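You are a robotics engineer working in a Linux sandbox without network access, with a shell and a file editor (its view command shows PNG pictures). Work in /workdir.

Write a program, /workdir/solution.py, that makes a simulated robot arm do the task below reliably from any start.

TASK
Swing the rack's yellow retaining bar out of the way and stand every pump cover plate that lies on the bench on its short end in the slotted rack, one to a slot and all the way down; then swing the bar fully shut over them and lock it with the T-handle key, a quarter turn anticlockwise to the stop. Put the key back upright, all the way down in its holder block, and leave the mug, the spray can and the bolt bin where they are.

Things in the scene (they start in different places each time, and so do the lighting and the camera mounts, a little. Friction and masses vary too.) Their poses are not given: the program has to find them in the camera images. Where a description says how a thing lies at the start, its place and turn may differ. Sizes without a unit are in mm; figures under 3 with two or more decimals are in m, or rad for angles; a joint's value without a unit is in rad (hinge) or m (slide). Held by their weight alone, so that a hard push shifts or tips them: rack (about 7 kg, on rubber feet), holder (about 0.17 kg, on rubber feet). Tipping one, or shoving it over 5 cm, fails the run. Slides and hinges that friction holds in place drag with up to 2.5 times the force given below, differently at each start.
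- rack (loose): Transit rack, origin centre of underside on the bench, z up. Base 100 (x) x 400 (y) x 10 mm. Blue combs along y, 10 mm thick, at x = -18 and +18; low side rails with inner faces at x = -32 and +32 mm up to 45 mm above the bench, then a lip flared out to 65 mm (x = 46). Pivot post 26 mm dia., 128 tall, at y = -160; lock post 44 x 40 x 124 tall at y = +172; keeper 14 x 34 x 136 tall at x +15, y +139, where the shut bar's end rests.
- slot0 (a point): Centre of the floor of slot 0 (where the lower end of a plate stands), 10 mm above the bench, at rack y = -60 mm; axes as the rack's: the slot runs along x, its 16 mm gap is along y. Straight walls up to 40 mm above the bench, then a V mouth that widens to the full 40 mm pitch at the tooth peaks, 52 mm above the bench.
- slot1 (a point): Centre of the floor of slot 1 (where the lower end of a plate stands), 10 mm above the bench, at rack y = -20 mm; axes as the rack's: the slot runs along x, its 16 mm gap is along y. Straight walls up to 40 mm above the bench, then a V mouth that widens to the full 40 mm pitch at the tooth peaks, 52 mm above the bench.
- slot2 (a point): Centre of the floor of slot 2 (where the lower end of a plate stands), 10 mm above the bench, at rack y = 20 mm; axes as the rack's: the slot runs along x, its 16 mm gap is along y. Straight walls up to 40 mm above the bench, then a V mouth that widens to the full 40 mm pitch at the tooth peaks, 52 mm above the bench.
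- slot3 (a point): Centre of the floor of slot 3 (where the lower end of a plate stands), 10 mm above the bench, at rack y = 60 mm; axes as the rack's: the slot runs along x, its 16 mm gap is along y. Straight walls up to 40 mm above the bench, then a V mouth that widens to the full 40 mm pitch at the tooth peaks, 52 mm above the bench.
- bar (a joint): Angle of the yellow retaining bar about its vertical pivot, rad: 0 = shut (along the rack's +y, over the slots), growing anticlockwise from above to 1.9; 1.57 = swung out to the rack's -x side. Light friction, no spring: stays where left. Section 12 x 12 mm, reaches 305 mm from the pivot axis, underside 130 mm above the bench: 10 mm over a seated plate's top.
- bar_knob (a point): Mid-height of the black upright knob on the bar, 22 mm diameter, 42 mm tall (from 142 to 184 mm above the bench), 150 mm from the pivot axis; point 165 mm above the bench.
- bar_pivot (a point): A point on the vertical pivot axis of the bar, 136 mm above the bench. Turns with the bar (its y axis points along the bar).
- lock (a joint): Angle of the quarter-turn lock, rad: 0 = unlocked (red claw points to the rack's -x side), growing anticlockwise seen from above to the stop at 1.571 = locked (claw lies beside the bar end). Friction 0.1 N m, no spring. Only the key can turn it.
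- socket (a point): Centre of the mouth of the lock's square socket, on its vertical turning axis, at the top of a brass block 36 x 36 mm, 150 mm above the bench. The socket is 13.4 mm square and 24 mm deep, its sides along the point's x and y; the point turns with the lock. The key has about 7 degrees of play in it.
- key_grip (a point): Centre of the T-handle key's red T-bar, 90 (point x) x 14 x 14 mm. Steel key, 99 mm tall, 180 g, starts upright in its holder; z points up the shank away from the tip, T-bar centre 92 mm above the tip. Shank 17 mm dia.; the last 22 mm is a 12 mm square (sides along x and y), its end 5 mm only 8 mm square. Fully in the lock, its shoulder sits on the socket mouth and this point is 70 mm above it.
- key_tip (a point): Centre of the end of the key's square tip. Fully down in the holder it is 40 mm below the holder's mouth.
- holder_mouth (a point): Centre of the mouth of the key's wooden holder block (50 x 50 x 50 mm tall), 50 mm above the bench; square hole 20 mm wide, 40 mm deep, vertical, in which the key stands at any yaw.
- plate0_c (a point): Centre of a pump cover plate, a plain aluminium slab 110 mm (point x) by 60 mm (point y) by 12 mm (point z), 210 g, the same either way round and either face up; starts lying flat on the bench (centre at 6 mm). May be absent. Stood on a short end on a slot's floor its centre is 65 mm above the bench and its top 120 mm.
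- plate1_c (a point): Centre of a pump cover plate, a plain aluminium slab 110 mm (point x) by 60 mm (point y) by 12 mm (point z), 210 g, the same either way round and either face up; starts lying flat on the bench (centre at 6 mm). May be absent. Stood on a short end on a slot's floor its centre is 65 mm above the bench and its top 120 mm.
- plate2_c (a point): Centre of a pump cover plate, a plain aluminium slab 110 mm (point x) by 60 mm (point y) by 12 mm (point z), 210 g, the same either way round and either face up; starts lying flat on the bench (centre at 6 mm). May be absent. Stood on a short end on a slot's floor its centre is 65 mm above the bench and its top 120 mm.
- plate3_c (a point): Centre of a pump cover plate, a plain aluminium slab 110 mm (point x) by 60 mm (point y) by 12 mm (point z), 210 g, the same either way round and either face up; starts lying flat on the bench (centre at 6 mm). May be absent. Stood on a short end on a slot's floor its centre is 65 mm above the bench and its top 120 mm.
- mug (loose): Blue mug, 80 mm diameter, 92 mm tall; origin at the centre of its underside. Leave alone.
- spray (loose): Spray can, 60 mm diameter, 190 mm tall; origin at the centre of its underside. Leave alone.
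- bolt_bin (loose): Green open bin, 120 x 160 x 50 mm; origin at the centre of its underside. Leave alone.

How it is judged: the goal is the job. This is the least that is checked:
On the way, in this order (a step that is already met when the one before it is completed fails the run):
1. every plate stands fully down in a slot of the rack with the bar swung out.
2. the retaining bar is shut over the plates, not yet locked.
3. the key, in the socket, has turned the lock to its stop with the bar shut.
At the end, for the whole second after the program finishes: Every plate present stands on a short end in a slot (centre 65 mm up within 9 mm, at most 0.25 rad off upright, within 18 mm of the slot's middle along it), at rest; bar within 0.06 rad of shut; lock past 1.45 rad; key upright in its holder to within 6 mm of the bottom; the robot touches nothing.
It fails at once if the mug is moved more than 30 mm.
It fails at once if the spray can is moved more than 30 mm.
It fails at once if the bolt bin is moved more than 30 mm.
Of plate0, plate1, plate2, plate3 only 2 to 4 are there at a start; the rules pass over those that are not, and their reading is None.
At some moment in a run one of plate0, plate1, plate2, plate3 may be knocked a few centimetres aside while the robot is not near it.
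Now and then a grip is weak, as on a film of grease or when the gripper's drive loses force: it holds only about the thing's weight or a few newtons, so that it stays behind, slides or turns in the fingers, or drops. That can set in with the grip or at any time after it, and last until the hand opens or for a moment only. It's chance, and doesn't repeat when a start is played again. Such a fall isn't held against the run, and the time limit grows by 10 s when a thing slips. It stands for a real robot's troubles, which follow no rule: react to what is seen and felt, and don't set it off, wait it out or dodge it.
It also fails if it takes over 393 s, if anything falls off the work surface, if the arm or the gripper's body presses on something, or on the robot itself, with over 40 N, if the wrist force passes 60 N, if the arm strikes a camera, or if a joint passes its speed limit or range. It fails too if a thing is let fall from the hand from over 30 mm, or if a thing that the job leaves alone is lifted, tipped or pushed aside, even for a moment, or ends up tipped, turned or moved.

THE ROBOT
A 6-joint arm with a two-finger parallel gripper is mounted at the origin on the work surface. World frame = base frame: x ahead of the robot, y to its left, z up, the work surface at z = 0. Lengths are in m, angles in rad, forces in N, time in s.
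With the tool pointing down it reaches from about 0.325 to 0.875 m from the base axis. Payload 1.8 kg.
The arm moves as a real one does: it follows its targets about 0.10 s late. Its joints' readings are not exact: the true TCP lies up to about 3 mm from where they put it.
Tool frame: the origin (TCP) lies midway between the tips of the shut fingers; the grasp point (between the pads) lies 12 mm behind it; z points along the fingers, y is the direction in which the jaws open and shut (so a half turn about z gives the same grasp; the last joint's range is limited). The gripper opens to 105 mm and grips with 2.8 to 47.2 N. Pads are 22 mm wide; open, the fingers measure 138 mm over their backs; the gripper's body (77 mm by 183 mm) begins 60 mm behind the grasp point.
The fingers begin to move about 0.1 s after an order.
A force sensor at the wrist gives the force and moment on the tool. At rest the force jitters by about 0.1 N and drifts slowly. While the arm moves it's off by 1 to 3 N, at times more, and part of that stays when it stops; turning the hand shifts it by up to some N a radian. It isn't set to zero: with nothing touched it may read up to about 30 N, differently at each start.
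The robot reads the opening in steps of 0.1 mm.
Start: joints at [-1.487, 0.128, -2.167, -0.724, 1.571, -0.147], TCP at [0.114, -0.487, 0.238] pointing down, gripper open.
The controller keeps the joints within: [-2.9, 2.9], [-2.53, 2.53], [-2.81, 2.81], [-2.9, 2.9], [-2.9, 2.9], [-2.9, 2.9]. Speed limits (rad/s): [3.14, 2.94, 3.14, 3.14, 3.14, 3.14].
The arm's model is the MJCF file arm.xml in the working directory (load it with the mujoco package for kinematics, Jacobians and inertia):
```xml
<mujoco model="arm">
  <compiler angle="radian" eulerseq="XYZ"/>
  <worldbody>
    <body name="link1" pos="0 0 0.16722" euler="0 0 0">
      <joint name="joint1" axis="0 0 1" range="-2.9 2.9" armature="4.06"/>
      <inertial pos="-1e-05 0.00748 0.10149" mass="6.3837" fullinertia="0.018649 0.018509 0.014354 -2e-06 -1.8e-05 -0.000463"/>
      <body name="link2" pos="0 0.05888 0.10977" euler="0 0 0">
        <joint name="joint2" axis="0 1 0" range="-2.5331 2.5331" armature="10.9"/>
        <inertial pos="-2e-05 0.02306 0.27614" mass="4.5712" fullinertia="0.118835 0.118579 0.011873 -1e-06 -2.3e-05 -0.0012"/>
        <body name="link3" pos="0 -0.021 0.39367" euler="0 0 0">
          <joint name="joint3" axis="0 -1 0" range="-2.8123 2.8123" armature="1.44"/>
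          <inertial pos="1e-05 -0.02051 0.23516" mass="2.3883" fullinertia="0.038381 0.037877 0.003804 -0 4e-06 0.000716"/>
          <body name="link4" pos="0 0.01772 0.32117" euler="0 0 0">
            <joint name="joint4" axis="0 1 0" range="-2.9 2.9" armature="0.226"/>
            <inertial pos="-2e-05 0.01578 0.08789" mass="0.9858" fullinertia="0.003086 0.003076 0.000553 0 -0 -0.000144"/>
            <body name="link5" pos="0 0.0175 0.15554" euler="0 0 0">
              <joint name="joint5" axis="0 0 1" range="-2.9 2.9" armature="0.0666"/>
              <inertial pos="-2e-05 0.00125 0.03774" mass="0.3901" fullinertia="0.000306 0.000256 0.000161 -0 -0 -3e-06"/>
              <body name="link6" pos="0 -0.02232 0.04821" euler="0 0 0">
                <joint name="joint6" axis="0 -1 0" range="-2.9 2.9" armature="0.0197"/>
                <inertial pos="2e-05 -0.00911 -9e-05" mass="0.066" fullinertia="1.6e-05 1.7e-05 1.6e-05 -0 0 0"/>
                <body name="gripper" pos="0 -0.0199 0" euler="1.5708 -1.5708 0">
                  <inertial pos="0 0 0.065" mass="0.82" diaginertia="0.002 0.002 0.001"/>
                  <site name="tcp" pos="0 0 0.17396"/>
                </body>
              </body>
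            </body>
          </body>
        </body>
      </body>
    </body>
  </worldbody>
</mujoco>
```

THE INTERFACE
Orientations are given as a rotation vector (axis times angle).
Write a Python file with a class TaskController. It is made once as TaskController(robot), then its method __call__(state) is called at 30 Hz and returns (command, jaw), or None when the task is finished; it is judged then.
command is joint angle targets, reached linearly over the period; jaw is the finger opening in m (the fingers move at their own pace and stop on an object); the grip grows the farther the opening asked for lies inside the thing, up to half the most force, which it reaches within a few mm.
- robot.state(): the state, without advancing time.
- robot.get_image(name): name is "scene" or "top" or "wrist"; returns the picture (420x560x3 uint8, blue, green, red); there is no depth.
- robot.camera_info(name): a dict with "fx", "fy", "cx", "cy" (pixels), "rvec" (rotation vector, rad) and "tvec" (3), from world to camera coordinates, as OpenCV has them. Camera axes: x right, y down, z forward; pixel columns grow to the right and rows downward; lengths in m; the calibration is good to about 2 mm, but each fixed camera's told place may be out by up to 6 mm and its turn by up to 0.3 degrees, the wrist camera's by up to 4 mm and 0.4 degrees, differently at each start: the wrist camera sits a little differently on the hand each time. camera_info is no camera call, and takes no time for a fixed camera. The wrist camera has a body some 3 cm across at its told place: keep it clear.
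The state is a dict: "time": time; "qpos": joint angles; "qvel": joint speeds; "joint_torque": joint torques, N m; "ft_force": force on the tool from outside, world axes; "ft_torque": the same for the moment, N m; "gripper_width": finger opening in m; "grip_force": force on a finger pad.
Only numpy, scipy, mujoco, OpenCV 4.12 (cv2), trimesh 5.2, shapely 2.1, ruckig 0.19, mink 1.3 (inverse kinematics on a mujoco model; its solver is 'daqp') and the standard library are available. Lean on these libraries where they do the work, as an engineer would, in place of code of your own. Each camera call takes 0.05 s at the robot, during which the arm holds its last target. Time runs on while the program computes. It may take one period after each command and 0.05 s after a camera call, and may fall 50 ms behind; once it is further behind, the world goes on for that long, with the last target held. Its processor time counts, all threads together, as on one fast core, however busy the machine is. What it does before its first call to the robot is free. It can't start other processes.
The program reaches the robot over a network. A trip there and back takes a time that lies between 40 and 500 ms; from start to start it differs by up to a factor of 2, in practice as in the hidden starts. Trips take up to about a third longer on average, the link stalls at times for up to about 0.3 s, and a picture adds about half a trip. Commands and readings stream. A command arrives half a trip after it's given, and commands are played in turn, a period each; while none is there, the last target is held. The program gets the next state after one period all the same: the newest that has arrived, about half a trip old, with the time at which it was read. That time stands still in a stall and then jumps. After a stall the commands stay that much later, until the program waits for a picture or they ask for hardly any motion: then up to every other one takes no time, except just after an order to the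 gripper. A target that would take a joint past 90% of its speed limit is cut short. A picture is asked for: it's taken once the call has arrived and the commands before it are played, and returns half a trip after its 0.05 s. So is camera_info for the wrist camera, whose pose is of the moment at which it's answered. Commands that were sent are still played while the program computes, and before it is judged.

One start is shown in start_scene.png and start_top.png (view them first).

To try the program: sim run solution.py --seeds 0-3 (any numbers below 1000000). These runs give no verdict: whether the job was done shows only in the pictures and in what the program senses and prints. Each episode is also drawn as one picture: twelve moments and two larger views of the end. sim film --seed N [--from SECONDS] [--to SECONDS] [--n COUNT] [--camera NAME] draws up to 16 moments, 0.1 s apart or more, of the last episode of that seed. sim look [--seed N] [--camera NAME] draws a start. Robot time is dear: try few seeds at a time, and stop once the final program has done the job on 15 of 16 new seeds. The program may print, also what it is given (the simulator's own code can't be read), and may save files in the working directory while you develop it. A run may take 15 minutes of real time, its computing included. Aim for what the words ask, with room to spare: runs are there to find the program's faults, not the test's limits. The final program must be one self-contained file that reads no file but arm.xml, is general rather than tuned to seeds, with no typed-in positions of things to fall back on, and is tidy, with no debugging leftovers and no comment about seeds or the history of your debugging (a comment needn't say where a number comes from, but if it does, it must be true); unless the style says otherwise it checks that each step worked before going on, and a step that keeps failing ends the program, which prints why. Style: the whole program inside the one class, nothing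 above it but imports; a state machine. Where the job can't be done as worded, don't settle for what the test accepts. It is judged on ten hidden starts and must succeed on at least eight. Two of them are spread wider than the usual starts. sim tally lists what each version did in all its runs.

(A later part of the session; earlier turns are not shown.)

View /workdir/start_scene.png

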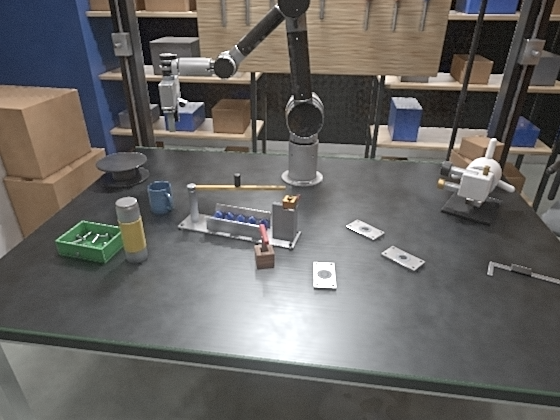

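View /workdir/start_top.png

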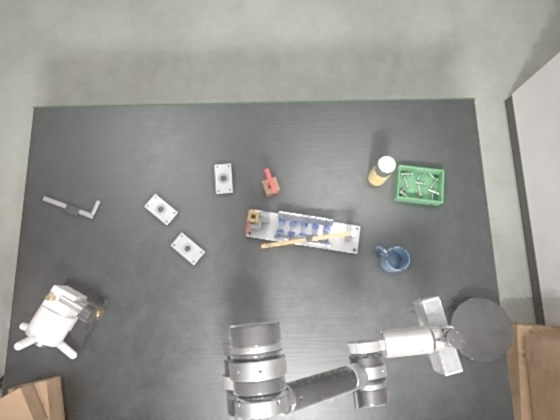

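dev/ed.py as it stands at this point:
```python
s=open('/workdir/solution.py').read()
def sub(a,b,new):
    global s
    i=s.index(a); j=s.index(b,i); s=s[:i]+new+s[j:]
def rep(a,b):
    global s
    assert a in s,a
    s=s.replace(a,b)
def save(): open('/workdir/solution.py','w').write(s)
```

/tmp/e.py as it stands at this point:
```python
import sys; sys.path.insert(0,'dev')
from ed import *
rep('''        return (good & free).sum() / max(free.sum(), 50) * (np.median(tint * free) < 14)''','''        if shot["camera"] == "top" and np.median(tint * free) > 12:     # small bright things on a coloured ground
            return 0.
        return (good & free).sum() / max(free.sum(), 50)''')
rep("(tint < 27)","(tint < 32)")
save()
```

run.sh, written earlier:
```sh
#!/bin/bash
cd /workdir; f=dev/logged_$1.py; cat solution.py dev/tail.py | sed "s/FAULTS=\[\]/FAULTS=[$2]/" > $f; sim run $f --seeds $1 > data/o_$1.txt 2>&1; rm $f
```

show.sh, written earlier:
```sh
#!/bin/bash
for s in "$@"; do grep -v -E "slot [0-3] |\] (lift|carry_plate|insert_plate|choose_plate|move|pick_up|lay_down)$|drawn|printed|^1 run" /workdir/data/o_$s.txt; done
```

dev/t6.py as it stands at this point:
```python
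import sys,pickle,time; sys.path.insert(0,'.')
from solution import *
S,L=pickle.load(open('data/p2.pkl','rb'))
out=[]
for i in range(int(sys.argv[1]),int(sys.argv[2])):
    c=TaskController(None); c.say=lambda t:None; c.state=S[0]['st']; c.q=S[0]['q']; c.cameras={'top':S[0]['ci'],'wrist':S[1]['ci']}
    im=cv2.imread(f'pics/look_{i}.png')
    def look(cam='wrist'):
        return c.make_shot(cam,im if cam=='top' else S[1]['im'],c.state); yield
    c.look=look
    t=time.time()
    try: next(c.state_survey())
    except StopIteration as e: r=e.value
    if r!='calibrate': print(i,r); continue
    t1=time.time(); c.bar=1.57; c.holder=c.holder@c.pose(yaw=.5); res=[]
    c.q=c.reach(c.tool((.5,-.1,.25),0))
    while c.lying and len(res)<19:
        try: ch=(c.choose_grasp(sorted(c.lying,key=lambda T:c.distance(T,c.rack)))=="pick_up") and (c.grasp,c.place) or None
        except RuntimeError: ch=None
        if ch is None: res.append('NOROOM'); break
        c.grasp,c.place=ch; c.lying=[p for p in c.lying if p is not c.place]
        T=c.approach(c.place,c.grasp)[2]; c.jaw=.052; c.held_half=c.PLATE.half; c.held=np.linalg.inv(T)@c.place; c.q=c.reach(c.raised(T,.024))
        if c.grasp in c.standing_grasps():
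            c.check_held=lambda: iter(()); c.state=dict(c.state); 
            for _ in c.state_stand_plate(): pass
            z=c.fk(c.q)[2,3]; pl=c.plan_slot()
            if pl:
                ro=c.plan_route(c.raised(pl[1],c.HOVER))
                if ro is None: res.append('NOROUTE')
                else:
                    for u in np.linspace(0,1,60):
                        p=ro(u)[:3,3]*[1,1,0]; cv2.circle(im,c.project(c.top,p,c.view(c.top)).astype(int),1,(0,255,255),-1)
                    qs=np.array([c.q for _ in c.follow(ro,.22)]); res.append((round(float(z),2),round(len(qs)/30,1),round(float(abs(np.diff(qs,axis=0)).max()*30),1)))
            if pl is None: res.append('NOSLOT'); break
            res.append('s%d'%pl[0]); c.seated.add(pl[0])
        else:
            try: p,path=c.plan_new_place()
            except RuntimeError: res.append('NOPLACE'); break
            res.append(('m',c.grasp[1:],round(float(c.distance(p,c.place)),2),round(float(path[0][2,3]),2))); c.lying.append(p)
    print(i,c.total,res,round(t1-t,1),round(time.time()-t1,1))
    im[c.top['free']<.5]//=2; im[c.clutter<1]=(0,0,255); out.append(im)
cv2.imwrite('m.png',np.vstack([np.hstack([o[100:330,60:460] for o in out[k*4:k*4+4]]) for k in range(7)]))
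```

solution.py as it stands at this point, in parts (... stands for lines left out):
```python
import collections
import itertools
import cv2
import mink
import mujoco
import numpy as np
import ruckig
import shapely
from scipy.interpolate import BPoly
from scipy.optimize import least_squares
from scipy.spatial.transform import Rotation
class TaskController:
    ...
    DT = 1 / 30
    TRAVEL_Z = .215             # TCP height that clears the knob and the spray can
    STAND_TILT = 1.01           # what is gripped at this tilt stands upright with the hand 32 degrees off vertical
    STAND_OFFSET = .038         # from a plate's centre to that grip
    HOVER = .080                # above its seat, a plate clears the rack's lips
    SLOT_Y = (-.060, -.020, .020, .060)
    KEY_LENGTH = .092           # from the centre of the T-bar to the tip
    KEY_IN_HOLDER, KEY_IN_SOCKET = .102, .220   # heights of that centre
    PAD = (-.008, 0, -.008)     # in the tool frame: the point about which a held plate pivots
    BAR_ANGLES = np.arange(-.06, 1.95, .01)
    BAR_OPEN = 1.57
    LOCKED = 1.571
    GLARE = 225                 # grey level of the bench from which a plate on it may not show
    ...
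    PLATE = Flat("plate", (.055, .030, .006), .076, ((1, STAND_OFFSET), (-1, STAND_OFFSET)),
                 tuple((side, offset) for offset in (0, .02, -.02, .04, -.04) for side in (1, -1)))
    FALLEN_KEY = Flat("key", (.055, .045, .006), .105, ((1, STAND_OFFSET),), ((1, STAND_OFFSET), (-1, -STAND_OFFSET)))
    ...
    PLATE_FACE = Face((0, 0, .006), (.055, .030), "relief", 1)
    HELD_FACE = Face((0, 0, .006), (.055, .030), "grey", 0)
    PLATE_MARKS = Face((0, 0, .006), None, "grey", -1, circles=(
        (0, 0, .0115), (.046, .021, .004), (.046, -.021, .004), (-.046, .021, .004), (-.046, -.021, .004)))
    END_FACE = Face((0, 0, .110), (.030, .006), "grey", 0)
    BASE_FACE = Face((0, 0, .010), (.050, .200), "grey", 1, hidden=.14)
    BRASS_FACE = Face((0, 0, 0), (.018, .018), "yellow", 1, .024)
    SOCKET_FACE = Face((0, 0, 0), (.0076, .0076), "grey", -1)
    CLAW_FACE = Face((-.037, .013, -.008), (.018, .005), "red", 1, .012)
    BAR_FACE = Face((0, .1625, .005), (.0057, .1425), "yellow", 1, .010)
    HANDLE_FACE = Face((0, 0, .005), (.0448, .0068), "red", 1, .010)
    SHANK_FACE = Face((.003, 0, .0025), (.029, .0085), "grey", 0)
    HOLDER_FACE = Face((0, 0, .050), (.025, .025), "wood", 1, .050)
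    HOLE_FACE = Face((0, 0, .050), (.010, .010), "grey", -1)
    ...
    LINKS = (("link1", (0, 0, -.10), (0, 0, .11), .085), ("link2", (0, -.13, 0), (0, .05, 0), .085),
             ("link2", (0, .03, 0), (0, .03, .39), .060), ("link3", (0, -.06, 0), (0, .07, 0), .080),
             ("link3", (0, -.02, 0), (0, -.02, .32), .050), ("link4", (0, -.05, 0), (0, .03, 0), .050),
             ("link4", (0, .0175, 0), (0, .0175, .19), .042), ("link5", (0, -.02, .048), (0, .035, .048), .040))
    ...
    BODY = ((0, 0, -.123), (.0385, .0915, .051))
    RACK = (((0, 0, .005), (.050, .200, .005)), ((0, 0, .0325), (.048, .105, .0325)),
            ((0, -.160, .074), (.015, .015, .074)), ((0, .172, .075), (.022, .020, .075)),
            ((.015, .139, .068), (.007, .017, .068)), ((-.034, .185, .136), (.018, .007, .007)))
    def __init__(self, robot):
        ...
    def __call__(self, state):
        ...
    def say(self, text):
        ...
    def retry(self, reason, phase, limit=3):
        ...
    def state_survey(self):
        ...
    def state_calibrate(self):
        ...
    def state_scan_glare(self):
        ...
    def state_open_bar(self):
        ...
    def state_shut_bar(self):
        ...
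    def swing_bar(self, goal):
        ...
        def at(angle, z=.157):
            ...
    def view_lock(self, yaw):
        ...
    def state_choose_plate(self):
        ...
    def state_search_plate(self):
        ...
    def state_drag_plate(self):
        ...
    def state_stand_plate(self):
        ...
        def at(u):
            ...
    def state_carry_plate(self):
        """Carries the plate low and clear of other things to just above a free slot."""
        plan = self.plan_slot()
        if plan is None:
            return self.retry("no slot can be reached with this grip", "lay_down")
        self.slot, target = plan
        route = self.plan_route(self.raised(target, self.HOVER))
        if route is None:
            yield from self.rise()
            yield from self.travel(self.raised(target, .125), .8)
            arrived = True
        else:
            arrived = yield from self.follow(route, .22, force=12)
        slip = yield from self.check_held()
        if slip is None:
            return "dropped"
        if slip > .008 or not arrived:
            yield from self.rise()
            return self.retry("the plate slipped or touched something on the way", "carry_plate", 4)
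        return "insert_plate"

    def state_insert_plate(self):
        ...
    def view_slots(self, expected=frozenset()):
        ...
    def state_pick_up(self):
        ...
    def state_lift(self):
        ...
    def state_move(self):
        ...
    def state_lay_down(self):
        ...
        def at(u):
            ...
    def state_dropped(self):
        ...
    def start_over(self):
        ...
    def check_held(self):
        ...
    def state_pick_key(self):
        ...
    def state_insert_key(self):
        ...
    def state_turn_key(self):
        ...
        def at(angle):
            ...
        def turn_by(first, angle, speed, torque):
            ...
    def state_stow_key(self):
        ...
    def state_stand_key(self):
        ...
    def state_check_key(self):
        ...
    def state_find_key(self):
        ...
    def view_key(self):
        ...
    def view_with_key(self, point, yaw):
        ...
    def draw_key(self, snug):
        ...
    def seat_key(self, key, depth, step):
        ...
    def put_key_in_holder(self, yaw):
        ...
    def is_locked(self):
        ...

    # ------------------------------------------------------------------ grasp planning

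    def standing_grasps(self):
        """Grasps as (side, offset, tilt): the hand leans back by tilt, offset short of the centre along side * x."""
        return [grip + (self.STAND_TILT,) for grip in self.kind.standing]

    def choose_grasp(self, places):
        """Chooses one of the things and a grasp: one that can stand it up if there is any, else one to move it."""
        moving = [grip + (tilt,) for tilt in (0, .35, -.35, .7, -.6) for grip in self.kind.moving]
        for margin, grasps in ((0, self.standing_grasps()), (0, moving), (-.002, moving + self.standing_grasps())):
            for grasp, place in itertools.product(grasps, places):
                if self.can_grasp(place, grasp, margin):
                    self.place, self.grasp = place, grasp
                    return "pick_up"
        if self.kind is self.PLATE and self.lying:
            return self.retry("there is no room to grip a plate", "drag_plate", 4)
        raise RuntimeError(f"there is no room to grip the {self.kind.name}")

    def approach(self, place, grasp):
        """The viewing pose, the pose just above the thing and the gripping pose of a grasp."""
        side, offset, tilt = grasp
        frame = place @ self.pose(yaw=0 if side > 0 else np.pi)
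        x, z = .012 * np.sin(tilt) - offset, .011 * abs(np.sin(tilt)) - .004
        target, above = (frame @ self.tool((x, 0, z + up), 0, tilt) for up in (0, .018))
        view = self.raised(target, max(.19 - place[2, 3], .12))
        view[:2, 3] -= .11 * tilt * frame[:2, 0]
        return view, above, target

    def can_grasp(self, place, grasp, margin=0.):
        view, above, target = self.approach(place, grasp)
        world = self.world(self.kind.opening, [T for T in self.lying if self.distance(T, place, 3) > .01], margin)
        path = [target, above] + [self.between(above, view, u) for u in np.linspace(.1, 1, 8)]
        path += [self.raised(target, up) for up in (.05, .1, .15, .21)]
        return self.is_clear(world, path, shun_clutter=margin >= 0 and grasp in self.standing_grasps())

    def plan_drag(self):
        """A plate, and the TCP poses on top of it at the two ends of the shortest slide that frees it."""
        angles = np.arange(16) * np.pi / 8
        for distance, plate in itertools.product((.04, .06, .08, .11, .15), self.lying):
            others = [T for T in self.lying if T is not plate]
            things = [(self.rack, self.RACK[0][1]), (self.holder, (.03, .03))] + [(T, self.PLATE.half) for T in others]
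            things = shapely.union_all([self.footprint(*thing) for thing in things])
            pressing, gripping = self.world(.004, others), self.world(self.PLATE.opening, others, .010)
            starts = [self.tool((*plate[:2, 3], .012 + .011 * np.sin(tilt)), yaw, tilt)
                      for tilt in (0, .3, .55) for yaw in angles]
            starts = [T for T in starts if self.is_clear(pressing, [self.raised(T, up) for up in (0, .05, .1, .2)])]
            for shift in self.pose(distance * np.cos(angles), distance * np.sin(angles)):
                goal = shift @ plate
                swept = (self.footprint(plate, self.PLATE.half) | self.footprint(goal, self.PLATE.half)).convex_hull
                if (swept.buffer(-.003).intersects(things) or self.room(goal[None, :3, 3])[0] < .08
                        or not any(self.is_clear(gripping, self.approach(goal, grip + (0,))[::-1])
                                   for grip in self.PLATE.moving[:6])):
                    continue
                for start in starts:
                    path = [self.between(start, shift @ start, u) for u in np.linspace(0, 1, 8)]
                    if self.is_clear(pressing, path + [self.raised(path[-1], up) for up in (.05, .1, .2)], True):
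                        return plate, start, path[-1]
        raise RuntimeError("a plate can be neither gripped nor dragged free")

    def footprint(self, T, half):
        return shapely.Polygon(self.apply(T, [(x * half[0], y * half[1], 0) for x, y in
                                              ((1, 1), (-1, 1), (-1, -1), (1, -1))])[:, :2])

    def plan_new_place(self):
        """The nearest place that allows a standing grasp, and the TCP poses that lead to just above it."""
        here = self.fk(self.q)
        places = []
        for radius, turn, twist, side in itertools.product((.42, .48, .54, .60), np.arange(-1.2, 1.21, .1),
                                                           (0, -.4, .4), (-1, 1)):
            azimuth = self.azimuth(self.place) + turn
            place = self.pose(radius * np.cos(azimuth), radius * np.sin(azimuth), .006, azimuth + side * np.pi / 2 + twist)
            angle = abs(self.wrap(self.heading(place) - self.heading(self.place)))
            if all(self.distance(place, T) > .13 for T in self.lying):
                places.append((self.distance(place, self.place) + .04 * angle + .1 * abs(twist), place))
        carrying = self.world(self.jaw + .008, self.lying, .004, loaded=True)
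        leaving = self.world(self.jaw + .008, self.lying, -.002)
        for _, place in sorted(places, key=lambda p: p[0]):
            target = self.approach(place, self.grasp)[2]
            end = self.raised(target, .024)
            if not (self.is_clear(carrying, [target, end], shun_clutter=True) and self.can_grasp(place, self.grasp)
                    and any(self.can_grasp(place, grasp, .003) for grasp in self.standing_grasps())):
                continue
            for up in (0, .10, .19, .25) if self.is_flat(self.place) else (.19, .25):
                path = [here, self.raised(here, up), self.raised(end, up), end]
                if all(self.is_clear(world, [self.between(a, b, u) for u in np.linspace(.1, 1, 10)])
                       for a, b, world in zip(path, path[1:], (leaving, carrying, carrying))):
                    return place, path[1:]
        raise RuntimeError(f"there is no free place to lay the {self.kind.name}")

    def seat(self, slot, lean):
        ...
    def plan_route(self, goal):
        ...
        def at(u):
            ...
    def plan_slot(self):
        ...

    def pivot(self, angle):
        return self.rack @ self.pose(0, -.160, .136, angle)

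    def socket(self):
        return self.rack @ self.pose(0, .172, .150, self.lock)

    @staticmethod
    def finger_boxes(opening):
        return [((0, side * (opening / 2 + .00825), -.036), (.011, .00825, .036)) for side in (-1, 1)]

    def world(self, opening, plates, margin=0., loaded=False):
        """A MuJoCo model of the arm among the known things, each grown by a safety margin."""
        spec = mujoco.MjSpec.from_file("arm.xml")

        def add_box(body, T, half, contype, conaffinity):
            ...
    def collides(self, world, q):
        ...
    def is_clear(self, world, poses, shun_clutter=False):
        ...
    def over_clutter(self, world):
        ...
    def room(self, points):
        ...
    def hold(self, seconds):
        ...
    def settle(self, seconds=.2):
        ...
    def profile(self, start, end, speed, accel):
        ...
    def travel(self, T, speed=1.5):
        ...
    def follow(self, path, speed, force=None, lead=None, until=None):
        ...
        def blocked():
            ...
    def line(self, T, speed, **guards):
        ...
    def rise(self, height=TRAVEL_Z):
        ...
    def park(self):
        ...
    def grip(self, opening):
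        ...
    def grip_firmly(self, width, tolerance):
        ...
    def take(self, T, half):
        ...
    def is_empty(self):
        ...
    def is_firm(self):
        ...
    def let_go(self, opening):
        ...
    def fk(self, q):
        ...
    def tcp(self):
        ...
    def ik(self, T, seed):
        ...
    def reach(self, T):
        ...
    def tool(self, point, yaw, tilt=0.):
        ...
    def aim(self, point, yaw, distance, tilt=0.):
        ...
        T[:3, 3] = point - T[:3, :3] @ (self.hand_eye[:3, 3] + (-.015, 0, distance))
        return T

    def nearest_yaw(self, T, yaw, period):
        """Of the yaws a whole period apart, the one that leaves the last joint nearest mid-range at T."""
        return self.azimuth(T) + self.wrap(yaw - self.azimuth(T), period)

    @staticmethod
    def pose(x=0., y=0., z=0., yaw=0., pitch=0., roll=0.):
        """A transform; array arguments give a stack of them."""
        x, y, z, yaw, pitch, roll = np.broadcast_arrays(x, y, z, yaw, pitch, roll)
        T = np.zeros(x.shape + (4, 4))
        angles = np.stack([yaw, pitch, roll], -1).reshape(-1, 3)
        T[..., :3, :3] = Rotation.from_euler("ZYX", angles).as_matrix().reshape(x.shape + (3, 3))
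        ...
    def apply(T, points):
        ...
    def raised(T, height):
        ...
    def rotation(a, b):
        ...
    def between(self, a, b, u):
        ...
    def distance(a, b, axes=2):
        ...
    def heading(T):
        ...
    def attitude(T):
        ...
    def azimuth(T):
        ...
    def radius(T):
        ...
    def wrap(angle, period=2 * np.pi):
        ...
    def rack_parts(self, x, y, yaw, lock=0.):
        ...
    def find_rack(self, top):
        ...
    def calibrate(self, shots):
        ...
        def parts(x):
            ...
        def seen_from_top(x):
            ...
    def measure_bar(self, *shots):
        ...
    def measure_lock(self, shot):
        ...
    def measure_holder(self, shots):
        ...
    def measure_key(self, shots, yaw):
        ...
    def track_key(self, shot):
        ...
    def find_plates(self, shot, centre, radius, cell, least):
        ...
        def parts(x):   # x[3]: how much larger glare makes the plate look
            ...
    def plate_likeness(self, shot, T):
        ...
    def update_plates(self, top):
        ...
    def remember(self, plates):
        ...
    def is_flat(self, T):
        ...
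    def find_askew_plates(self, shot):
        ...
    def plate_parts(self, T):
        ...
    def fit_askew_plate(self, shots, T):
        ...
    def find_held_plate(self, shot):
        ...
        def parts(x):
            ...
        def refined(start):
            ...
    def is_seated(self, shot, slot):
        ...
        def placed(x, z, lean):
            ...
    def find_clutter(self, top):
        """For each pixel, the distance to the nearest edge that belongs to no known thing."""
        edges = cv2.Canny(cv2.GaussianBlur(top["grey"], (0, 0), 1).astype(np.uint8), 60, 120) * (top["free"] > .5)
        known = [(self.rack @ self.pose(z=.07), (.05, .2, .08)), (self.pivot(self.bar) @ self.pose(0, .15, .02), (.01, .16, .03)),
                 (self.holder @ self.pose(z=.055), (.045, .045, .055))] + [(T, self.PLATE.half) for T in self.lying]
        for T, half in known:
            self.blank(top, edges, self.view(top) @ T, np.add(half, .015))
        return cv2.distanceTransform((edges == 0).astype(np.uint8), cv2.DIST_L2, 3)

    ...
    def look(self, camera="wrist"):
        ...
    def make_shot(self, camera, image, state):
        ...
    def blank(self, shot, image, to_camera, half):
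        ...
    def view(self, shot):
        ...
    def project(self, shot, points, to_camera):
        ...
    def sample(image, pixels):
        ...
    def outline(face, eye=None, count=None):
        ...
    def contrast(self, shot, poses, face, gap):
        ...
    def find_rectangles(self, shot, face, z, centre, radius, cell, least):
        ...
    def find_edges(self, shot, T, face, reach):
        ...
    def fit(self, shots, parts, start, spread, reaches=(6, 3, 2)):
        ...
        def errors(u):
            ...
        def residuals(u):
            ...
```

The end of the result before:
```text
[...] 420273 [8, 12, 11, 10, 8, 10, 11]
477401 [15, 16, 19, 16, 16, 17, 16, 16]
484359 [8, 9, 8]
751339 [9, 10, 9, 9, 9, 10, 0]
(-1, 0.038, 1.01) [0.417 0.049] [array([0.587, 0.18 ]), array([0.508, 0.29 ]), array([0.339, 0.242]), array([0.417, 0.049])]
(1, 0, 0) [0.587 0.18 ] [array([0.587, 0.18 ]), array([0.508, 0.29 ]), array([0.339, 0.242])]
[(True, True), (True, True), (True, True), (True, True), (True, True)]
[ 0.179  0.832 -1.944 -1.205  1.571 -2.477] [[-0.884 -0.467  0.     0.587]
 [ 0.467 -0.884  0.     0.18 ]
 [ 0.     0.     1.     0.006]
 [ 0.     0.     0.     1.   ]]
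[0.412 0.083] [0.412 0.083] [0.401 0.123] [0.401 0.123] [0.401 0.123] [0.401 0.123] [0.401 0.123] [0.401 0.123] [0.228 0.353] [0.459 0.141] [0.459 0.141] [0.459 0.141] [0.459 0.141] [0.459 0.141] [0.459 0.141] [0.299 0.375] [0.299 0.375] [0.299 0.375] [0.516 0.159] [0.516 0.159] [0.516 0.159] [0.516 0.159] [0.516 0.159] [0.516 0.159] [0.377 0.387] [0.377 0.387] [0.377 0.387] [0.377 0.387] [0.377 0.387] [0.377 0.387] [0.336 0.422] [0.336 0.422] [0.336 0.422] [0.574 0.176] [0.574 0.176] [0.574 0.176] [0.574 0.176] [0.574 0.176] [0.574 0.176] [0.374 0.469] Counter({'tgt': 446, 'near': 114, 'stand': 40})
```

```bash
cd /workdir && cat >> dev/t16.py <<'EOF'
im[c.clutter<1]=(0,0,255); cv2.imwrite('m.png',cv2.resize(im,None,fx=2,fy=2))
EOF
python3 dev/t16.py >/dev/null
```

View /workdir/m.png

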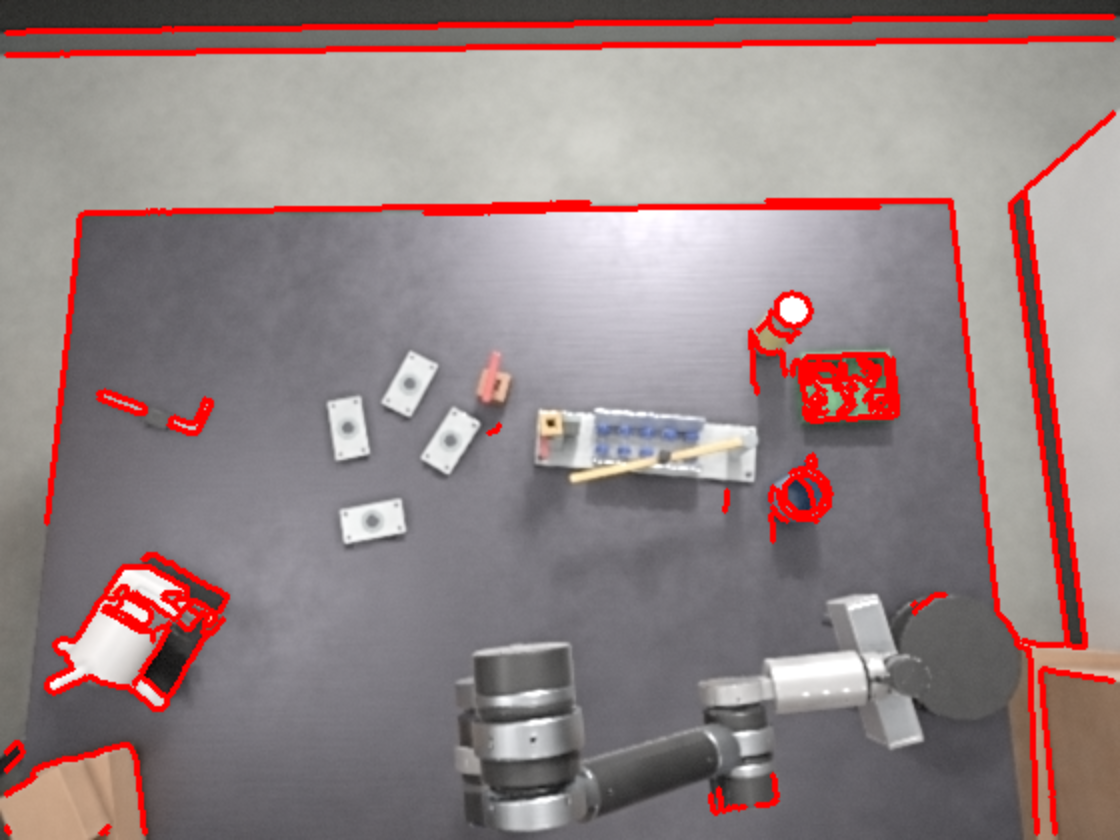

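```bash
cd /workdir && cat > /tmp/e.py <<'EOF'
import sys; sys.path.insert(0,'dev')
from ed import *
rep('''        return cv2.distanceTransform((edges == 0).astype(np.uint8), cv2.DIST_L2, 3)''','''        _, labels, stats, _ = cv2.connectedComponentsWithStats(edges)
        edges[stats[labels, cv2.CC_STAT_AREA] < 15] = 0     # scraps of shadows
        return cv2.distanceTransform((edges == 0).astype(np.uint8), cv2.DIST_L2, 3)''')
sub('''    def choose_grasp(self, places):''','''        if self.kind is self.PLATE and self.lying:''','''    def choose_grasp(self, places):
        """Chooses one of the things and a grasp: one that can stand it up if there is any, else one to move it."""
        def options():
            yield from itertools.product([0], standing, places)
            movable = [T for T in places if next(self.free_places(T), None) is not None]
            yield from itertools.product([0], moving, movable)
            yield from itertools.product([-.002], moving, movable)
            yield from itertools.product([-.002], standing, places)

        standing = self.standing_grasps()
        moving = [grip + (tilt,) for tilt in (0, .35, -.35, .7, -.6) for grip in self.kind.moving]
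        for margin, grasp, place in options():
            if self.can_grasp(place, grasp, margin):
                self.place, self.grasp = place, grasp
                return "pick_up"
''')
sub('''    def can_grasp(self''','''        path = [target, above] +''','''    def others(self, place):
        return [T for T in self.lying if self.distance(T, place, 3) > .01]

    def can_grasp(self, place, grasp, margin=0., others=None):
        view, above, target = self.approach(place, grasp)
        world = self.world(self.kind.opening, self.others(place) if others is None else others, margin)
''')
rep('''            others = [T for T in self.lying if T is not plate]
''','''            others = self.others(plate)
''')
sub('''    def plan_new_place(self):''','''            for up in (0, .10, .19, .25)''','''    def free_places(self, origin):
        """Yields the places that would allow a standing grasp of the thing at origin, nearest first."""
        radius, turn, twist, side = np.array(list(itertools.product(
            (.42, .48, .54, .60, .66), np.arange(-1.2, 1.21, .1), (0, -.4, .4), (-1, 1)))).T
        azimuth = self.azimuth(origin) + turn
        x, y, yaw = radius * np.cos(azimuth), radius * np.sin(azimuth), azimuth + side * np.pi / 2 + twist
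        cost = np.hypot(x - origin[0, 3], y - origin[1, 3]) + .04 * abs(self.wrap(yaw - self.heading(origin))) + .1 * abs(twist)
        others = self.others(origin)
        taken = self.taken_ground(others).buffer(.025)
        for place in self.pose(x, y, .006, yaw)[cost.argsort()]:
            if (not self.footprint(place, self.kind.half).intersects(taken) and self.room(place[None, :3, 3])[0] > .08
                    and any(self.can_grasp(place, grasp, .003, others) for grasp in self.standing_grasps())):
                yield place

    def plan_new_place(self):
        """The nearest free place that the held thing can be taken to, and the TCP poses that lead to just above it."""
        here = self.fk(self.q)
        carrying = self.world(self.jaw + .008, self.lying, .004, loaded=True)
        leaving = self.world(self.jaw + .008, self.lying, -.002)
        for place in self.free_places(self.place):
            target = self.approach(place, self.grasp)[2]
            end = self.raised(target, .024)
            if not (self.is_clear(carrying, [target, end], shun_clutter=True) and self.can_grasp(place, self.grasp)):
                continue
''')
rep('''            things = [(self.rack, self.RACK[0][1]), (self.holder, (.03, .03))] + [(T, self.PLATE.half) for T in others]
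            things = shapely.union_all([self.footprint(*thing) for thing in things])
''','''            taken = self.taken_ground(others)
''')
rep("intersects(things)","intersects(taken)")
sub('''    def footprint(self''','''    def free_places''','')
rep('''    @staticmethod
    def finger_boxes''','''    def footprint(self, T, half):
        corners = [(x * half[0], y * half[1], 0) for x, y in ((1, 1), (-1, 1), (-1, -1), (1, -1))]
        return shapely.Polygon(self.apply(T, corners)[:, :2])

    def taken_ground(self, plates):
        things = [(self.rack, self.RACK[0][1]), (self.holder, (.03, .03))] + [(T, self.PLATE.half) for T in plates]
        return shapely.union_all([self.footprint(*thing) for thing in things])

    @staticmethod
    def finger_boxes''')
save()
EOF
python3 /tmp/e.py; sed -i '$d' dev/t6.py; sed -i 's/^    c=TaskController(None); c.say/    if i in (13,14): continue\n    c=TaskController(None); c.say/' dev/t6.py;  rm /tmp/t6_*; for a in 1 34 67 100; do timeout 1500 python3 dev/t6.py $a $((a+33>131?131:a+33)) > /tmp/t6_$a 2>&1 & done; wait; cat /tmp/t6_* | grep -E "NOR?O?OM|NOPL|NOSL|Err|survey" | cut -c1-330; cat /tmp/t6_* | grep -c "s[0-3]"; cat /tmp/t6_* | awk '{print $(NF-1),$NF}' | sort -k2 -n | tail -4;  cat /tmp/t6_* | grep -o NOROUTE | wc -l; cat /tmp/t6_* | grep -o "'s[0-3]" | wc -l
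```

```text
120 4 ['NOROUTE', 's0', ('m', (0, 0), 0.17, 0.03), (0.14, 3.1, 0.7), 's3', ('m', (0, 0), 0.08, 0.03), (0.14, 3.7, 0.6), 's1', 'NOROOM'] 1.9 2.6
78 3 [('m', (0, 0), 0.02, 0.03), (0.14, 2.6, 0.6), 's3', ('m', (0, 0), 0.04, 0.03), (0.14, 3.5, 0.4), 's0', 'NOROOM'] 1.9 2.8
128
2.3 4.4
1.3 4.7
1.2 5.3
2.2 6.1
46
376
```

```bash
cd /workdir && sed -i 's/self.raised(target, .125), .8)/self.raised(target, .125), .6)/' solution.py && (dev/run.sh 151 "" & dev/run.sh 177 "('carry_plate',1,2.0,.066,.6),('stand_plate',3,1.2,.066,.6)" & dev/run.sh 127 "" & wait); dev/show.sh 151 177 127 | grep -v -E "held|calib|holder \[|\] bar"
```

```text
seed 151: ran (293.23 s, 5.95 s of it while the program computed)
  peaks (forces smoothed over 0.04 s; joint_speed as a share of its limit): {'wrist_N': 17.21, 'joint_speed': 0.51}
    id 390179
    [  1.2 s] plates [([0.659, 0.184], 1.15), ([0.522, 0.206], 0.12), ([0.478, 0.357], 2.59), ([0.351, 0.426], 2.9)]
    [ 17.5 s] scan_glare
    [ 20.7 s] open_bar
    [ 32.1 s] plates [([0.662, 0.18], 1.16), ([0.481, 0.353], 2.59), ([0.571, 0.202], 0.12), ([0.354, 0.421], 2.9)]
    [ 41.5 s] stand_plate
    [ 60.6 s] plates [([0.662, 0.18], 1.16), ([0.354, 0.421], 2.9), ([0.571, 0.202], 0.12)]
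    [ 70.5 s] dropped
    [ 72.3 s] the plate left the fingers
    [ 72.7 s] plates [([0.663, 0.181], 1.15), ([0.354, 0.421], 2.9)]
    [ 75.3 s] plates [([0.662, 0.18], 1.16), ([0.571, 0.203], 0.12), ([0.354, 0.421], 2.9)]
    [ 86.6 s] the plate has to be laid down and gripped anew
    [ 91.6 s] plates [([0.542, 0.257], -0.73), ([0.663, 0.18], 1.16), ([0.354, 0.421], 2.9)]
    [101.1 s] stand_plate
    [119.6 s] plates [([0.663, 0.18], 1.16), ([0.354, 0.421], 2.9)]
    [130.9 s] the plate has to be laid down and gripped anew
    [135.9 s] plates [([0.637, 0.173], 1.84), ([0.354, 0.421], 2.9)]
    [146.9 s] stand_plate
    [165.6 s] plates [([0.354, 0.421], 2.9)]
    [177.8 s] the plate has to be laid down and gripped anew
    [182.9 s] plates [([0.347, 0.414], 2.44)]
    [192.2 s] stand_plate
    [213.6 s] plates []
    [216.4 s] plates []
    [216.4 s] shut_bar
    [230.7 s] lock 0.100 0.12 1.84 [-0.75 -0.44] [0.56 1.   0.83]
    [230.7 s] pick_key
    [234.9 s] key [0.6012 0.0198 0.103  0.5121 0.013 ] [0.71] off [1.59 0.25]
    [242.4 s] insert_key
    [250.3 s] key depth short 0.0187 [-3.5 -1.4 13.1] [ 0.0022 -0.0004  0.0187]
    [258.6 s] key depth short 0.0022 [-2.5 -1.2 10.1] [ 0.0017 -0.0006  0.0022]
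    [258.6 s] turn_key
    [264.3 s] turned 0.350
    [271.8 s] stow_key
    [283.2 s] key depth short 0.0030 [-3.1 -1.3 14. ] [ 0.0023 -0.0002  0.003 ]
    [284.7 s] check_key
    [287.4 s] lock 1.579 1.60 1.83 [0.89 0.9 ] [1.   1.   0.71]
    [291.6 s] key [0.6    0.0208 0.1002 0.1728 0.0094] [0.69] off [0.93 1.15]
    [291.6 s] done
    id 390179 trip 0.28
seed 177: ran (173.03 s, 5.05 s of it while the program computed)
  peaks (forces smoothed over 0.04 s; joint_speed as a share of its limit): {'wrist_N': 12.95, 'joint_speed': 0.48}
    id 253430
    [  0.9 s] plates [([0.534, 0.297], 2.8), ([0.484, 0.096], 0.56)]
    [ 16.8 s] scan_glare
    [ 16.8 s] open_bar
    [ 29.3 s] plates [([0.529, 0.302], 2.8), ([0.479, 0.099], 0.56)]
    [ 39.6 s] the plate has to be laid down and gripped anew
    [ 44.1 s] plates [([0.529, 0.302], 2.8), ([0.47, 0.098], 1.78)]
    [ 54.4 s] stand_plate
    [ 58.8 s] INJECT ('carry_plate', 1, 2.0, 0.066, 0.6) at [ 0.56 -0.15  0.18]
    [ 64.3 s] plates [([0.573, 0.278], 2.8)]
    [ 76.5 s] the plate has to be laid down and gripped anew
    [ 81.0 s] plates [([0.563, 0.207], 2.32)]
    [ 91.1 s] stand_plate
    [108.5 s] plates []
    [110.6 s] plates []
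    [110.6 s] shut_bar
    [123.5 s] lock 0.137 0.14 1.79 [-0.68 -0.05] [0.56 1.   0.83]
    [123.5 s] pick_key
    [127.4 s] key [0.6805 0.1502 0.1006 0.3955 0.0013] [0.79] off [-1.03 -1.46]
    [134.1 s] insert_key
    [142.7 s] key depth short -0.0002 [ 2.   5.4 -2.7] [-0.      0.0001 -0.0002]
    [142.7 s] turn_key
    [148.2 s] turned 0.350
    [153.4 s] stow_key
    [163.3 s] key depth short 0.0000 [ 1.2  5.3 -1.4] [0.0001 0.0001 0.    ]
    [164.8 s] check_key
    [167.4 s] lock 1.566 1.60 1.79 [ 0.53 -0.58] [1. 1. 1.]
    [171.5 s] key [0.6803 0.1507 0.1007 0.1167 0.0091] [0.82] off [0.81 0.11]
    [171.5 s] done
    id 253430 trip 0.2
seed 127: ran (240.79 s, 5.58 s of it while the program computed)
  peaks (forces smoothed over 0.04 s; joint_speed as a share of its limit): {'wrist_N': 16.8, 'joint_speed': 0.48}
    id 250176
    [  1.0 s] plates [([0.62, 0.074], 0.28), ([0.431, 0.413], 0.48), ([0.426, 0.21], 0.64)]
    [ 16.4 s] scan_glare
    [ 16.4 s] open_bar
    [ 28.8 s] plates [([0.615, 0.072], 0.28), ([0.425, 0.409], 0.48), ([0.422, 0.207], 0.65)]
    [ 39.4 s] the plate has to be laid down and gripped anew
    [ 44.1 s] plates [([0.425, 0.409], 0.48), ([0.43, 0.213], 2.03), ([0.615, 0.072], 0.28), ([0.462, 0.465], 0.48)]
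    [ 54.8 s] stand_plate
    [ 71.3 s] plates [([0.615, 0.072], 0.28), ([0.462, 0.465], 0.48)]
    [ 82.3 s] the plate has to be laid down and gripped anew
    [ 87.0 s] plates [([0.51, 0.419], -0.88), ([0.615, 0.072], 0.28)]
    [ 97.5 s] stand_plate
    [115.7 s] plates [([0.615, 0.072], 0.28)]
    [115.7 s] there is no room to grip a plate
    [115.7 s] drag_plate
    [127.2 s] plates []
    [129.5 s] plates [([0.625, 0.096], 0.29)]
    [141.4 s] the plate has to be laid down and gripped anew
    [146.0 s] plates [([0.593, 0.092], 1.72)]
    [156.5 s] stand_plate
    [174.0 s] plates []
    [176.0 s] plates []
    [176.0 s] shut_bar
    [189.5 s] lock 0.110 0.14 1.86 [-0.54 -0.27] [0.56 1.   0.54]
    [189.5 s] pick_key
    [193.6 s] key [ 0.6842 -0.009   0.1039  0.2394  0.0057] [0.7] off [ 0.28 -0.61]
    [200.5 s] insert_key
    [209.5 s] key depth short -0.0001 [-2.2  4.8 -9.5] [-0.      0.     -0.0001]
    [209.5 s] turn_key
    [215.0 s] turned 0.350
    [220.6 s] stow_key
    [231.3 s] key depth short 0.0000 [-3.4  4.  -8. ] [0.0001 0.     0.    ]
    [232.8 s] check_key
    [235.2 s] lock 1.571 1.58 1.88 [0.45 0.31] [1. 1. 1.]
    [239.2 s] key [ 0.6837 -0.0089  0.0993  0.2677  0.0128] [0.76] off [1.06 0.53]
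    [239.2 s] done
    id 250176 trip 0.23
```

```bash
cd /workdir && grep -A22 INJECT data/o_177.txt; tail -2 data/o_177.txt data/o_151.txt data/o_127.txt
```

```text
    [ 58.8 s] INJECT ('carry_plate', 1, 2.0, 0.066, 0.6) at [ 0.56 -0.15  0.18]
    [ 60.2 s] held [  0.4   0.5 -38. ] 0.29
    [ 60.2 s] insert_plate
    [ 63.9 s] slot 0 0.46 [-0.0023 -0.0001  0.0099] [0.48]
    [ 63.9 s] slot 1 0.44 [-0.0008 -0.0017  0.087 ] [0.3]
    [ 63.9 s] slot 2 0.28 [ 0.000e+00 -1.000e-04  1.243e-01] [0.15]
    [ 63.9 s] slot 3 0.93 [ 0.0013 -0.0012 -0.048 ] [0.92]
    [ 63.9 s] choose_plate
    [ 64.3 s] plates [([0.573, 0.278], 2.8)]
    [ 64.3 s] pick_up
    [ 73.4 s] lift
    [ 74.7 s] held [ -1.1   0.5 -15.5] 0.87
    [ 74.7 s] move
    [ 76.5 s] held [-0.1  0.1 -8.7] 0.93
    [ 76.5 s] the plate has to be laid down and gripped anew
    [ 76.5 s] lay_down
    [ 80.6 s] choose_plate
    [ 81.0 s] plates [([0.563, 0.207], 2.32)]
    [ 81.0 s] pick_up
    [ 89.9 s] lift
    [ 91.1 s] held [  0.6   1.2 -16.9] 0.61
    [ 91.1 s] stand_plate
    [ 93.8 s] held [0.1 0.7 7.6] 0.66
tail: option used in invalid context -- 2
```

```bash
cd /workdir && (dev/run.sh 12 "('carry_plate',1,1.3,.066,.4),('stand_plate',2,1.2,.0599,9)" & dev/run.sh 13 "('stand_plate',1,1.3,.066,.4),('carry_plate',2,0.8,.0599,9)" & dev/run.sh 9 "('insert_plate',1,0.1,.0599,3),('carry_plate',2,2.2,.066,.4),('stow_key',1,1.0,.0139,5)" & wait); for s in 12 13 9; do grep -v -E "calib|holder \[|\] bar|slot [0-3] 0.[0-5]|pick_up$|lift$|choose_plate$" data/o_$s.txt; done
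```

```text
seed 12: ran (243.32 s, 5.94 s of it while the program computed)
  peaks (forces smoothed over 0.04 s; joint_speed as a share of its limit): {'wrist_N': 17.78, 'joint_speed': 0.48}
  printed:
    id 987416
    [  1.1 s] plates [([0.55, 0.455], 0.38), ([0.35, 0.29], 1.45)]
    [ 17.8 s] scan_glare
    [ 17.8 s] open_bar
    [ 30.7 s] plates [([0.545, 0.45], 0.39), ([0.417, 0.295], 1.46)]
    [ 40.1 s] held [0.2 1.3 5.6] 0.91
    [ 40.1 s] move
    [ 41.9 s] held [ -0.2   0.2 -11.3] 0.88
    [ 41.9 s] the plate has to be laid down and gripped anew
    [ 41.9 s] lay_down
    [ 46.8 s] plates [([0.545, 0.45], 0.39), ([0.44, 0.313], 2.19)]
    [ 55.8 s] held [  1.2   1.3 -23.9] 1.0
    [ 55.8 s] stand_plate
    [ 58.3 s] held [ 0.   1.1 19.5] 0.88
    [ 58.3 s] carry_plate
    [ 59.7 s] INJECT ('carry_plate', 1, 1.3, 0.066, 0.4) at [0.39 0.06 0.16]
    [ 62.2 s] dropped
    [ 63.4 s] the plate left the fingers
    [ 63.9 s] plates [([0.545, 0.45], 0.39)]
    [ 66.3 s] plates [([0.545, 0.45], 0.39), ([0.44, -0.01], 2.21)]
    [ 75.8 s] held [ 0.2  0.7 -6.4] 0.94
    [ 75.8 s] move
    [ 78.1 s] held [-0.   0.3 -3.1] 0.93
    [ 78.1 s] the plate has to be laid down and gripped anew
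    [ 78.1 s] lay_down
    [ 83.0 s] plates [([0.507, 0.422], -0.88), ([0.44, -0.01], 2.21)]
    [ 93.9 s] held [  0.9   0.9 -23.8] 0.99
    [ 93.9 s] stand_plate
    [ 95.1 s] INJECT ('stand_plate', 2, 1.2, 0.0599, 9) at [0.53 0.4  0.13]
    [ 96.4 s] held [ 0.2  0.7 19.9] 0.81
    [ 96.4 s] carry_plate
    [101.5 s] held [-0.2  0.8 72.8] 0.86
    [101.5 s] insert_plate
    [112.6 s] slot 0 0.91 [ 0.0006 -0.002  -0.0036] [0.92]
    [113.1 s] plates [([0.44, -0.01], 2.21)]
    [113.1 s] there is no room to grip a plate
    [113.1 s] drag_plate
    [127.0 s] plates []
    [130.1 s] plates [([0.429, 0.016], 2.2)]
    [139.5 s] held [ 1.   0.4 -9. ] 0.96
    [139.5 s] move
    [143.2 s] held [ 0.1 -0.  -2.6] 0.94
    [143.2 s] the plate has to be laid down and gripped anew
    [143.2 s] lay_down
    [148.2 s] plates [([0.416, 0.058], 1.71)]
    [157.1 s] held [  0.3   0.5 -17.1] 0.9
    [157.1 s] stand_plate
    [159.6 s] held [ 0.1 -0.4 16.7] 0.94
    [159.6 s] carry_plate
    [162.6 s] held [ 0.1  0.6 -2. ] 0.92
    [162.6 s] insert_plate
    [173.1 s] slot 0 0.97 [ 0.0006 -0.0022 -0.0049] [1.]
    [173.1 s] slot 3 0.99 [ 0.0005 -0.0013 -0.005 ] [1.]
    [173.6 s] plates []
    [176.1 s] plates []
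    [176.1 s] shut_bar
    [189.9 s] lock 0.041 0.04 1.92 [-0.06 -0.07] [0.54 1.   1.  ]
    [189.9 s] pick_key
    [193.7 s] key [ 0.684   0.0255  0.1013 -0.3736  0.0105] [0.84] off [ 0.3  -0.22]
    [198.3 s] held key [-0.001  -0.0005  0.0011] [1.]
    [201.2 s] insert_key
    [204.2 s] held key [-0.0007  0.0003 -0.0025] [0.95]
    [209.2 s] key depth short -0.0001 [ 2.5  7.5 -3.8] [-0.     -0.     -0.0001]
    [209.2 s] turn_key
    [214.9 s] turned 0.350
    [223.4 s] stow_key
    [225.6 s] held key [-0.0002 -0.0012  0.0026] [1.]
    [227.5 s] held key [-0.0004 -0.0013  0.0053] [1.]
    [235.3 s] key depth short 0.0001 [ 2.1  7.7 -1.8] [ 0.0001 -0.0001  0.0001]
    [236.8 s] check_key
    [238.4 s] lock 1.576 1.58 1.90 [-0.38 -0.03] [1. 1. 1.]
    [241.7 s] key [ 0.6831  0.026   0.1027  1.544  -0.0029] [0.61] off [0.63 0.78]
    [241.7 s] done
    id 987416 trip 0.28
seed 12 drawn, picture: /workdir/pics/film_24_12.png
1 run
seed 13: ran (230.92 s, 3.74 s of it while the program computed)
  peaks (forces smoothed over 0.04 s; joint_speed as a share of its limit): {'wrist_N': 14.24, 'joint_speed': 0.65}
  printed:
    id 966871
    [  1.1 s] plates [([0.584, 0.214], 2.63), ([0.44, 0.362], 1.58)]
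    [ 17.0 s] scan_glare
    [ 17.0 s] open_bar
    [ 30.1 s] plates [([0.577, 0.211], 2.63), ([0.434, 0.358], 1.58)]
    [ 40.3 s] held [  -4.5    2.8 -239.2] 0.77
    [ 40.3 s] the grip on the plate is weak
    [ 40.3 s] lay_down
    [ 47.4 s] plates [([0.577, 0.211], 2.63), ([0.433, 0.358], 1.58)]
    [ 55.9 s] held [ -0.5   0.7 -23.6] 0.87
    [ 55.9 s] stand_plate
    [ 57.1 s] INJECT ('stand_plate', 1, 1.3, 0.066, 0.4) at [0.43 0.33 0.14]
    [ 58.4 s] dropped
    [ 59.8 s] the plate left the fingers
    [ 60.2 s] plates [([0.587, 0.271], 2.63), ([0.422, 0.281], 1.46)]
    [ 69.5 s] held [  0.4  -0.3 -31.2] 0.81
    [ 69.5 s] stand_plate
    [ 72.0 s] held [ 0.9 -0.7 15.7] 0.85
    [ 72.0 s] carry_plate
    [ 77.4 s] held [ 0.3 -0.7  0.6] 0.77
    [ 77.4 s] insert_plate
    [ 88.0 s] slot 0 0.97 [ 0.0004 -0.0008  0.0091] [1.]
    [ 88.5 s] plates [([0.587, 0.271], 2.64)]
    [ 97.4 s] held [ -2.   -0.1 -10.2] 0.76
    [ 97.4 s] move
    [ 99.2 s] held [ 0.2 -0.1  1.5] 0.82
    [ 99.2 s] the plate has to be laid down and gripped anew
    [ 99.2 s] lay_down
    [104.2 s] plates [([0.567, 0.337], 2.11)]
    [113.0 s] held [  0.6   1.3 -21. ] 0.84
    [113.0 s] stand_plate
    [115.5 s] held [ 1.  -0.6 12.8] 0.92
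    [115.5 s] carry_plate
    [116.3 s] INJECT ('carry_plate', 2, 0.8, 0.0599, 9) at [0.5  0.21 0.14]
    [120.4 s] held [ 0.3 -0.6 -3.7] 0.87
    [120.4 s] insert_plate
    [131.0 s] slot 0 0.98 [ 0.0004 -0.0007  0.0067] [1.]
    [131.0 s] slot 1 0.96 [ 0.0001 -0.0011  0.0049] [0.95]
    [131.4 s] plates []
    [133.9 s] plates []
    [133.9 s] shut_bar
    [147.7 s] lock 0.019 0.04 1.88 [-0.55  0.  ] [0.56 1.   0.83]
    [147.7 s] pick_key
    [151.4 s] key [ 0.6578  0.0354  0.1022 -0.4269  0.0166] [0.92] off [ 0.5  -0.91]
    [156.1 s] held key [-0.0013  0.0007 -0.0002] [1.]
    [159.0 s] insert_key
    [162.8 s] held key [-0.0003  0.0009  0.0005] [0.91]
    [167.8 s] key depth short -0.0001 [-1.1 13.3  2. ] [-0.     -0.0001 -0.0001]
    [167.8 s] turn_key
    [173.6 s] turned 0.350
    [179.8 s] stow_key
    [181.4 s] held key [-0.0003  0.0009 -0.0118] [0.95]
    [183.3 s] held key [-0.0002  0.0006 -0.0122] [0.95]
    [190.9 s] key depth short 0.0000 [-2.5 13.1  4.1] [0.0001 0.0001 0.    ]
    [192.5 s] check_key
    [195.1 s] lock 1.577 1.60 1.86 [0.85 0.46] [1.   1.   0.83]
    [199.4 s] key [ 0.6493  0.0347  0.1029 -0.0185 -0.084 ] [0.82] off [-8.09 -0.95]
    [199.4 s] the key leans
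    [199.4 s] pick_key
    [202.5 s] key [ 0.6493  0.0345  0.1017 -0.0152 -0.0933] [0.9] off [-8.14 -1.08]
    [207.1 s] held key [-0.0008  0.0011 -0.014 ] [0.91]
    [209.9 s] stow_key
    [211.8 s] held key [-0.0012 -0.0008 -0.0002] [0.91]
    [213.6 s] held key [ 0.0002 -0.0008  0.0005] [0.67]
    [221.3 s] key depth short 0.0031 [-4.3 13.  17.7] [ 0.0022 -0.0002  0.0031]
    [222.9 s] check_key
    [225.4 s] lock 1.573 1.58 1.73 [-0.61 -1.03] [0.71 1.   0.96]
    [229.3 s] key [ 0.6558  0.0351  0.1013 -0.0201  0.0141] [0.92] off [1.11 0.66]
    [229.3 s] done
    id 966871 trip 0.27
seed 13 drawn, picture: /workdir/pics/film_26_13.png
1 run
seed 9: ran (219.11 s, 6.12 s of it while the program computed)
  peaks (forces smoothed over 0.04 s; joint_speed as a share of its limit): {'wrist_N': 9.26, 'joint_speed': 0.5}
  printed:
    id 006259
    [  1.0 s] plates [([0.646, 0.263], 0.66), ([0.491, 0.265], 3.03)]
    [ 17.1 s] scan_glare
    [ 17.1 s] open_bar
    [ 29.3 s] plates [([0.637, 0.262], 0.67), ([0.483, 0.263], 3.03)]
    [ 38.2 s] held [-0.7  0.3  0.8] 0.86
    [ 38.2 s] move
    [ 40.1 s] held [0.3 0.1 3.4] 0.81
    [ 40.1 s] the plate has to be laid down and gripped anew
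    [ 40.1 s] lay_down
    [ 44.7 s] plates [([0.445, 0.305], 2.17), ([0.587, 0.304], 0.67)]
    [ 53.3 s] held [  0.4   0.  -28.8] 0.77
    [ 53.3 s] stand_plate
    [ 55.7 s] held [ 0.6 -1.6 19.7] 0.82
    [ 55.7 s] carry_plate
    [ 62.3 s] held [ 0.4 -0.  -6.5] 0.79
    [ 62.3 s] insert_plate
    [ 62.4 s] INJECT ('insert_plate', 1, 0.1, 0.0599, 3) at [ 0.44 -0.32  0.22]
    [ 73.3 s] slot 0 0.98 [ 0.0006 -0.0023  0.0099] [1.]
    [ 73.7 s] plates [([0.587, 0.304], 0.67)]
    [ 83.0 s] held [-0.4  0.8  4.6] 0.81
    [ 83.0 s] move
    [ 85.1 s] held [ 0.4 -0.3 -3.1] 0.83
    [ 85.1 s] the plate has to be laid down and gripped anew
    [ 85.1 s] lay_down
    [ 89.8 s] plates [([0.585, 0.305], 2.05)]
    [ 98.2 s] held [  0.8  -0.4 -26.8] 0.7
    [ 98.2 s] stand_plate
    [101.0 s] held [ 0.5 -1.2 14.4] 0.69
    [101.0 s] carry_plate
    [104.1 s] INJECT ('carry_plate', 2, 2.2, 0.066, 0.4) at [0.62 0.19 0.25]
    [107.6 s] dropped
    [108.1 s] the plate left the fingers
    [108.5 s] plates [([0.711, 0.093], 2.69)]
    [117.0 s] held [0.  0.5 5.2] 0.88
    [117.0 s] move
    [119.6 s] held [-0.  -0.2 -2.8] 0.81
    [119.6 s] the plate has to be laid down and gripped anew
    [119.6 s] lay_down
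    [124.2 s] plates [([0.654, 0.086], 1.7)]
    [134.7 s] held [ -0.1   1.3 -11.6] 0.96
    [134.7 s] stand_plate
    [137.1 s] held [ 0.3  0.2 10. ] 0.91
    [137.1 s] carry_plate
    [141.4 s] held [-0.1 -0.2  4.9] 0.86
    [141.4 s] insert_plate
    [151.5 s] slot 0 0.99 [ 0.0003 -0.0022  0.0065] [1.]
    [151.5 s] slot 3 0.95 [ 0.0003 -0.0027 -0.0081] [0.98]
    [151.9 s] plates []
    [153.9 s] plates []
    [153.9 s] shut_bar
    [167.6 s] lock 0.155 0.18 1.84 [-0.58 -0.05] [0.62 1.   0.88]
    [167.6 s] pick_key
    [171.7 s] key [ 0.592  -0.06    0.1037  0.313   0.0028] [0.78] off [1.04 0.01]
    [176.2 s] held key [-0.0023 -0.0006 -0.0055] [1.]
    [178.9 s] insert_key
    [183.1 s] held key [0.0001 0.0008 0.0049] [0.96]
    [187.7 s] key depth short -0.0001 [-1.9 -4.3 -5.7] [ 0.     -0.     -0.0001]
    [187.7 s] turn_key
    [193.2 s] turned 0.350
    [198.6 s] stow_key
    [199.6 s] INJECT ('stow_key', 1, 1.0, 0.0139, 5) at [ 0.54 -0.08  0.27]
    [200.4 s] held key [ 0.      0.0005 -0.0088] [0.91]
    [202.2 s] held key [ 0.0003 -0.0003 -0.0071] [0.91]
    [209.3 s] key depth short 0.0000 [-3.6 -1.5 -4.4] [ 0.0001 -0.      0.    ]
    [210.8 s] check_key
    [213.4 s] lock 1.580 1.60 1.77 [ 0.7 -0. ] [1.   0.97 0.83]
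    [217.5 s] key [ 0.5919 -0.0596  0.1006  0.2088  0.0025] [0.77] off [ 1.26 -0.25]
    [217.5 s] done
    id 006259 trip 0.23
seed 9 drawn, picture: /workdir/pics/film_25_9.png
1 run
```

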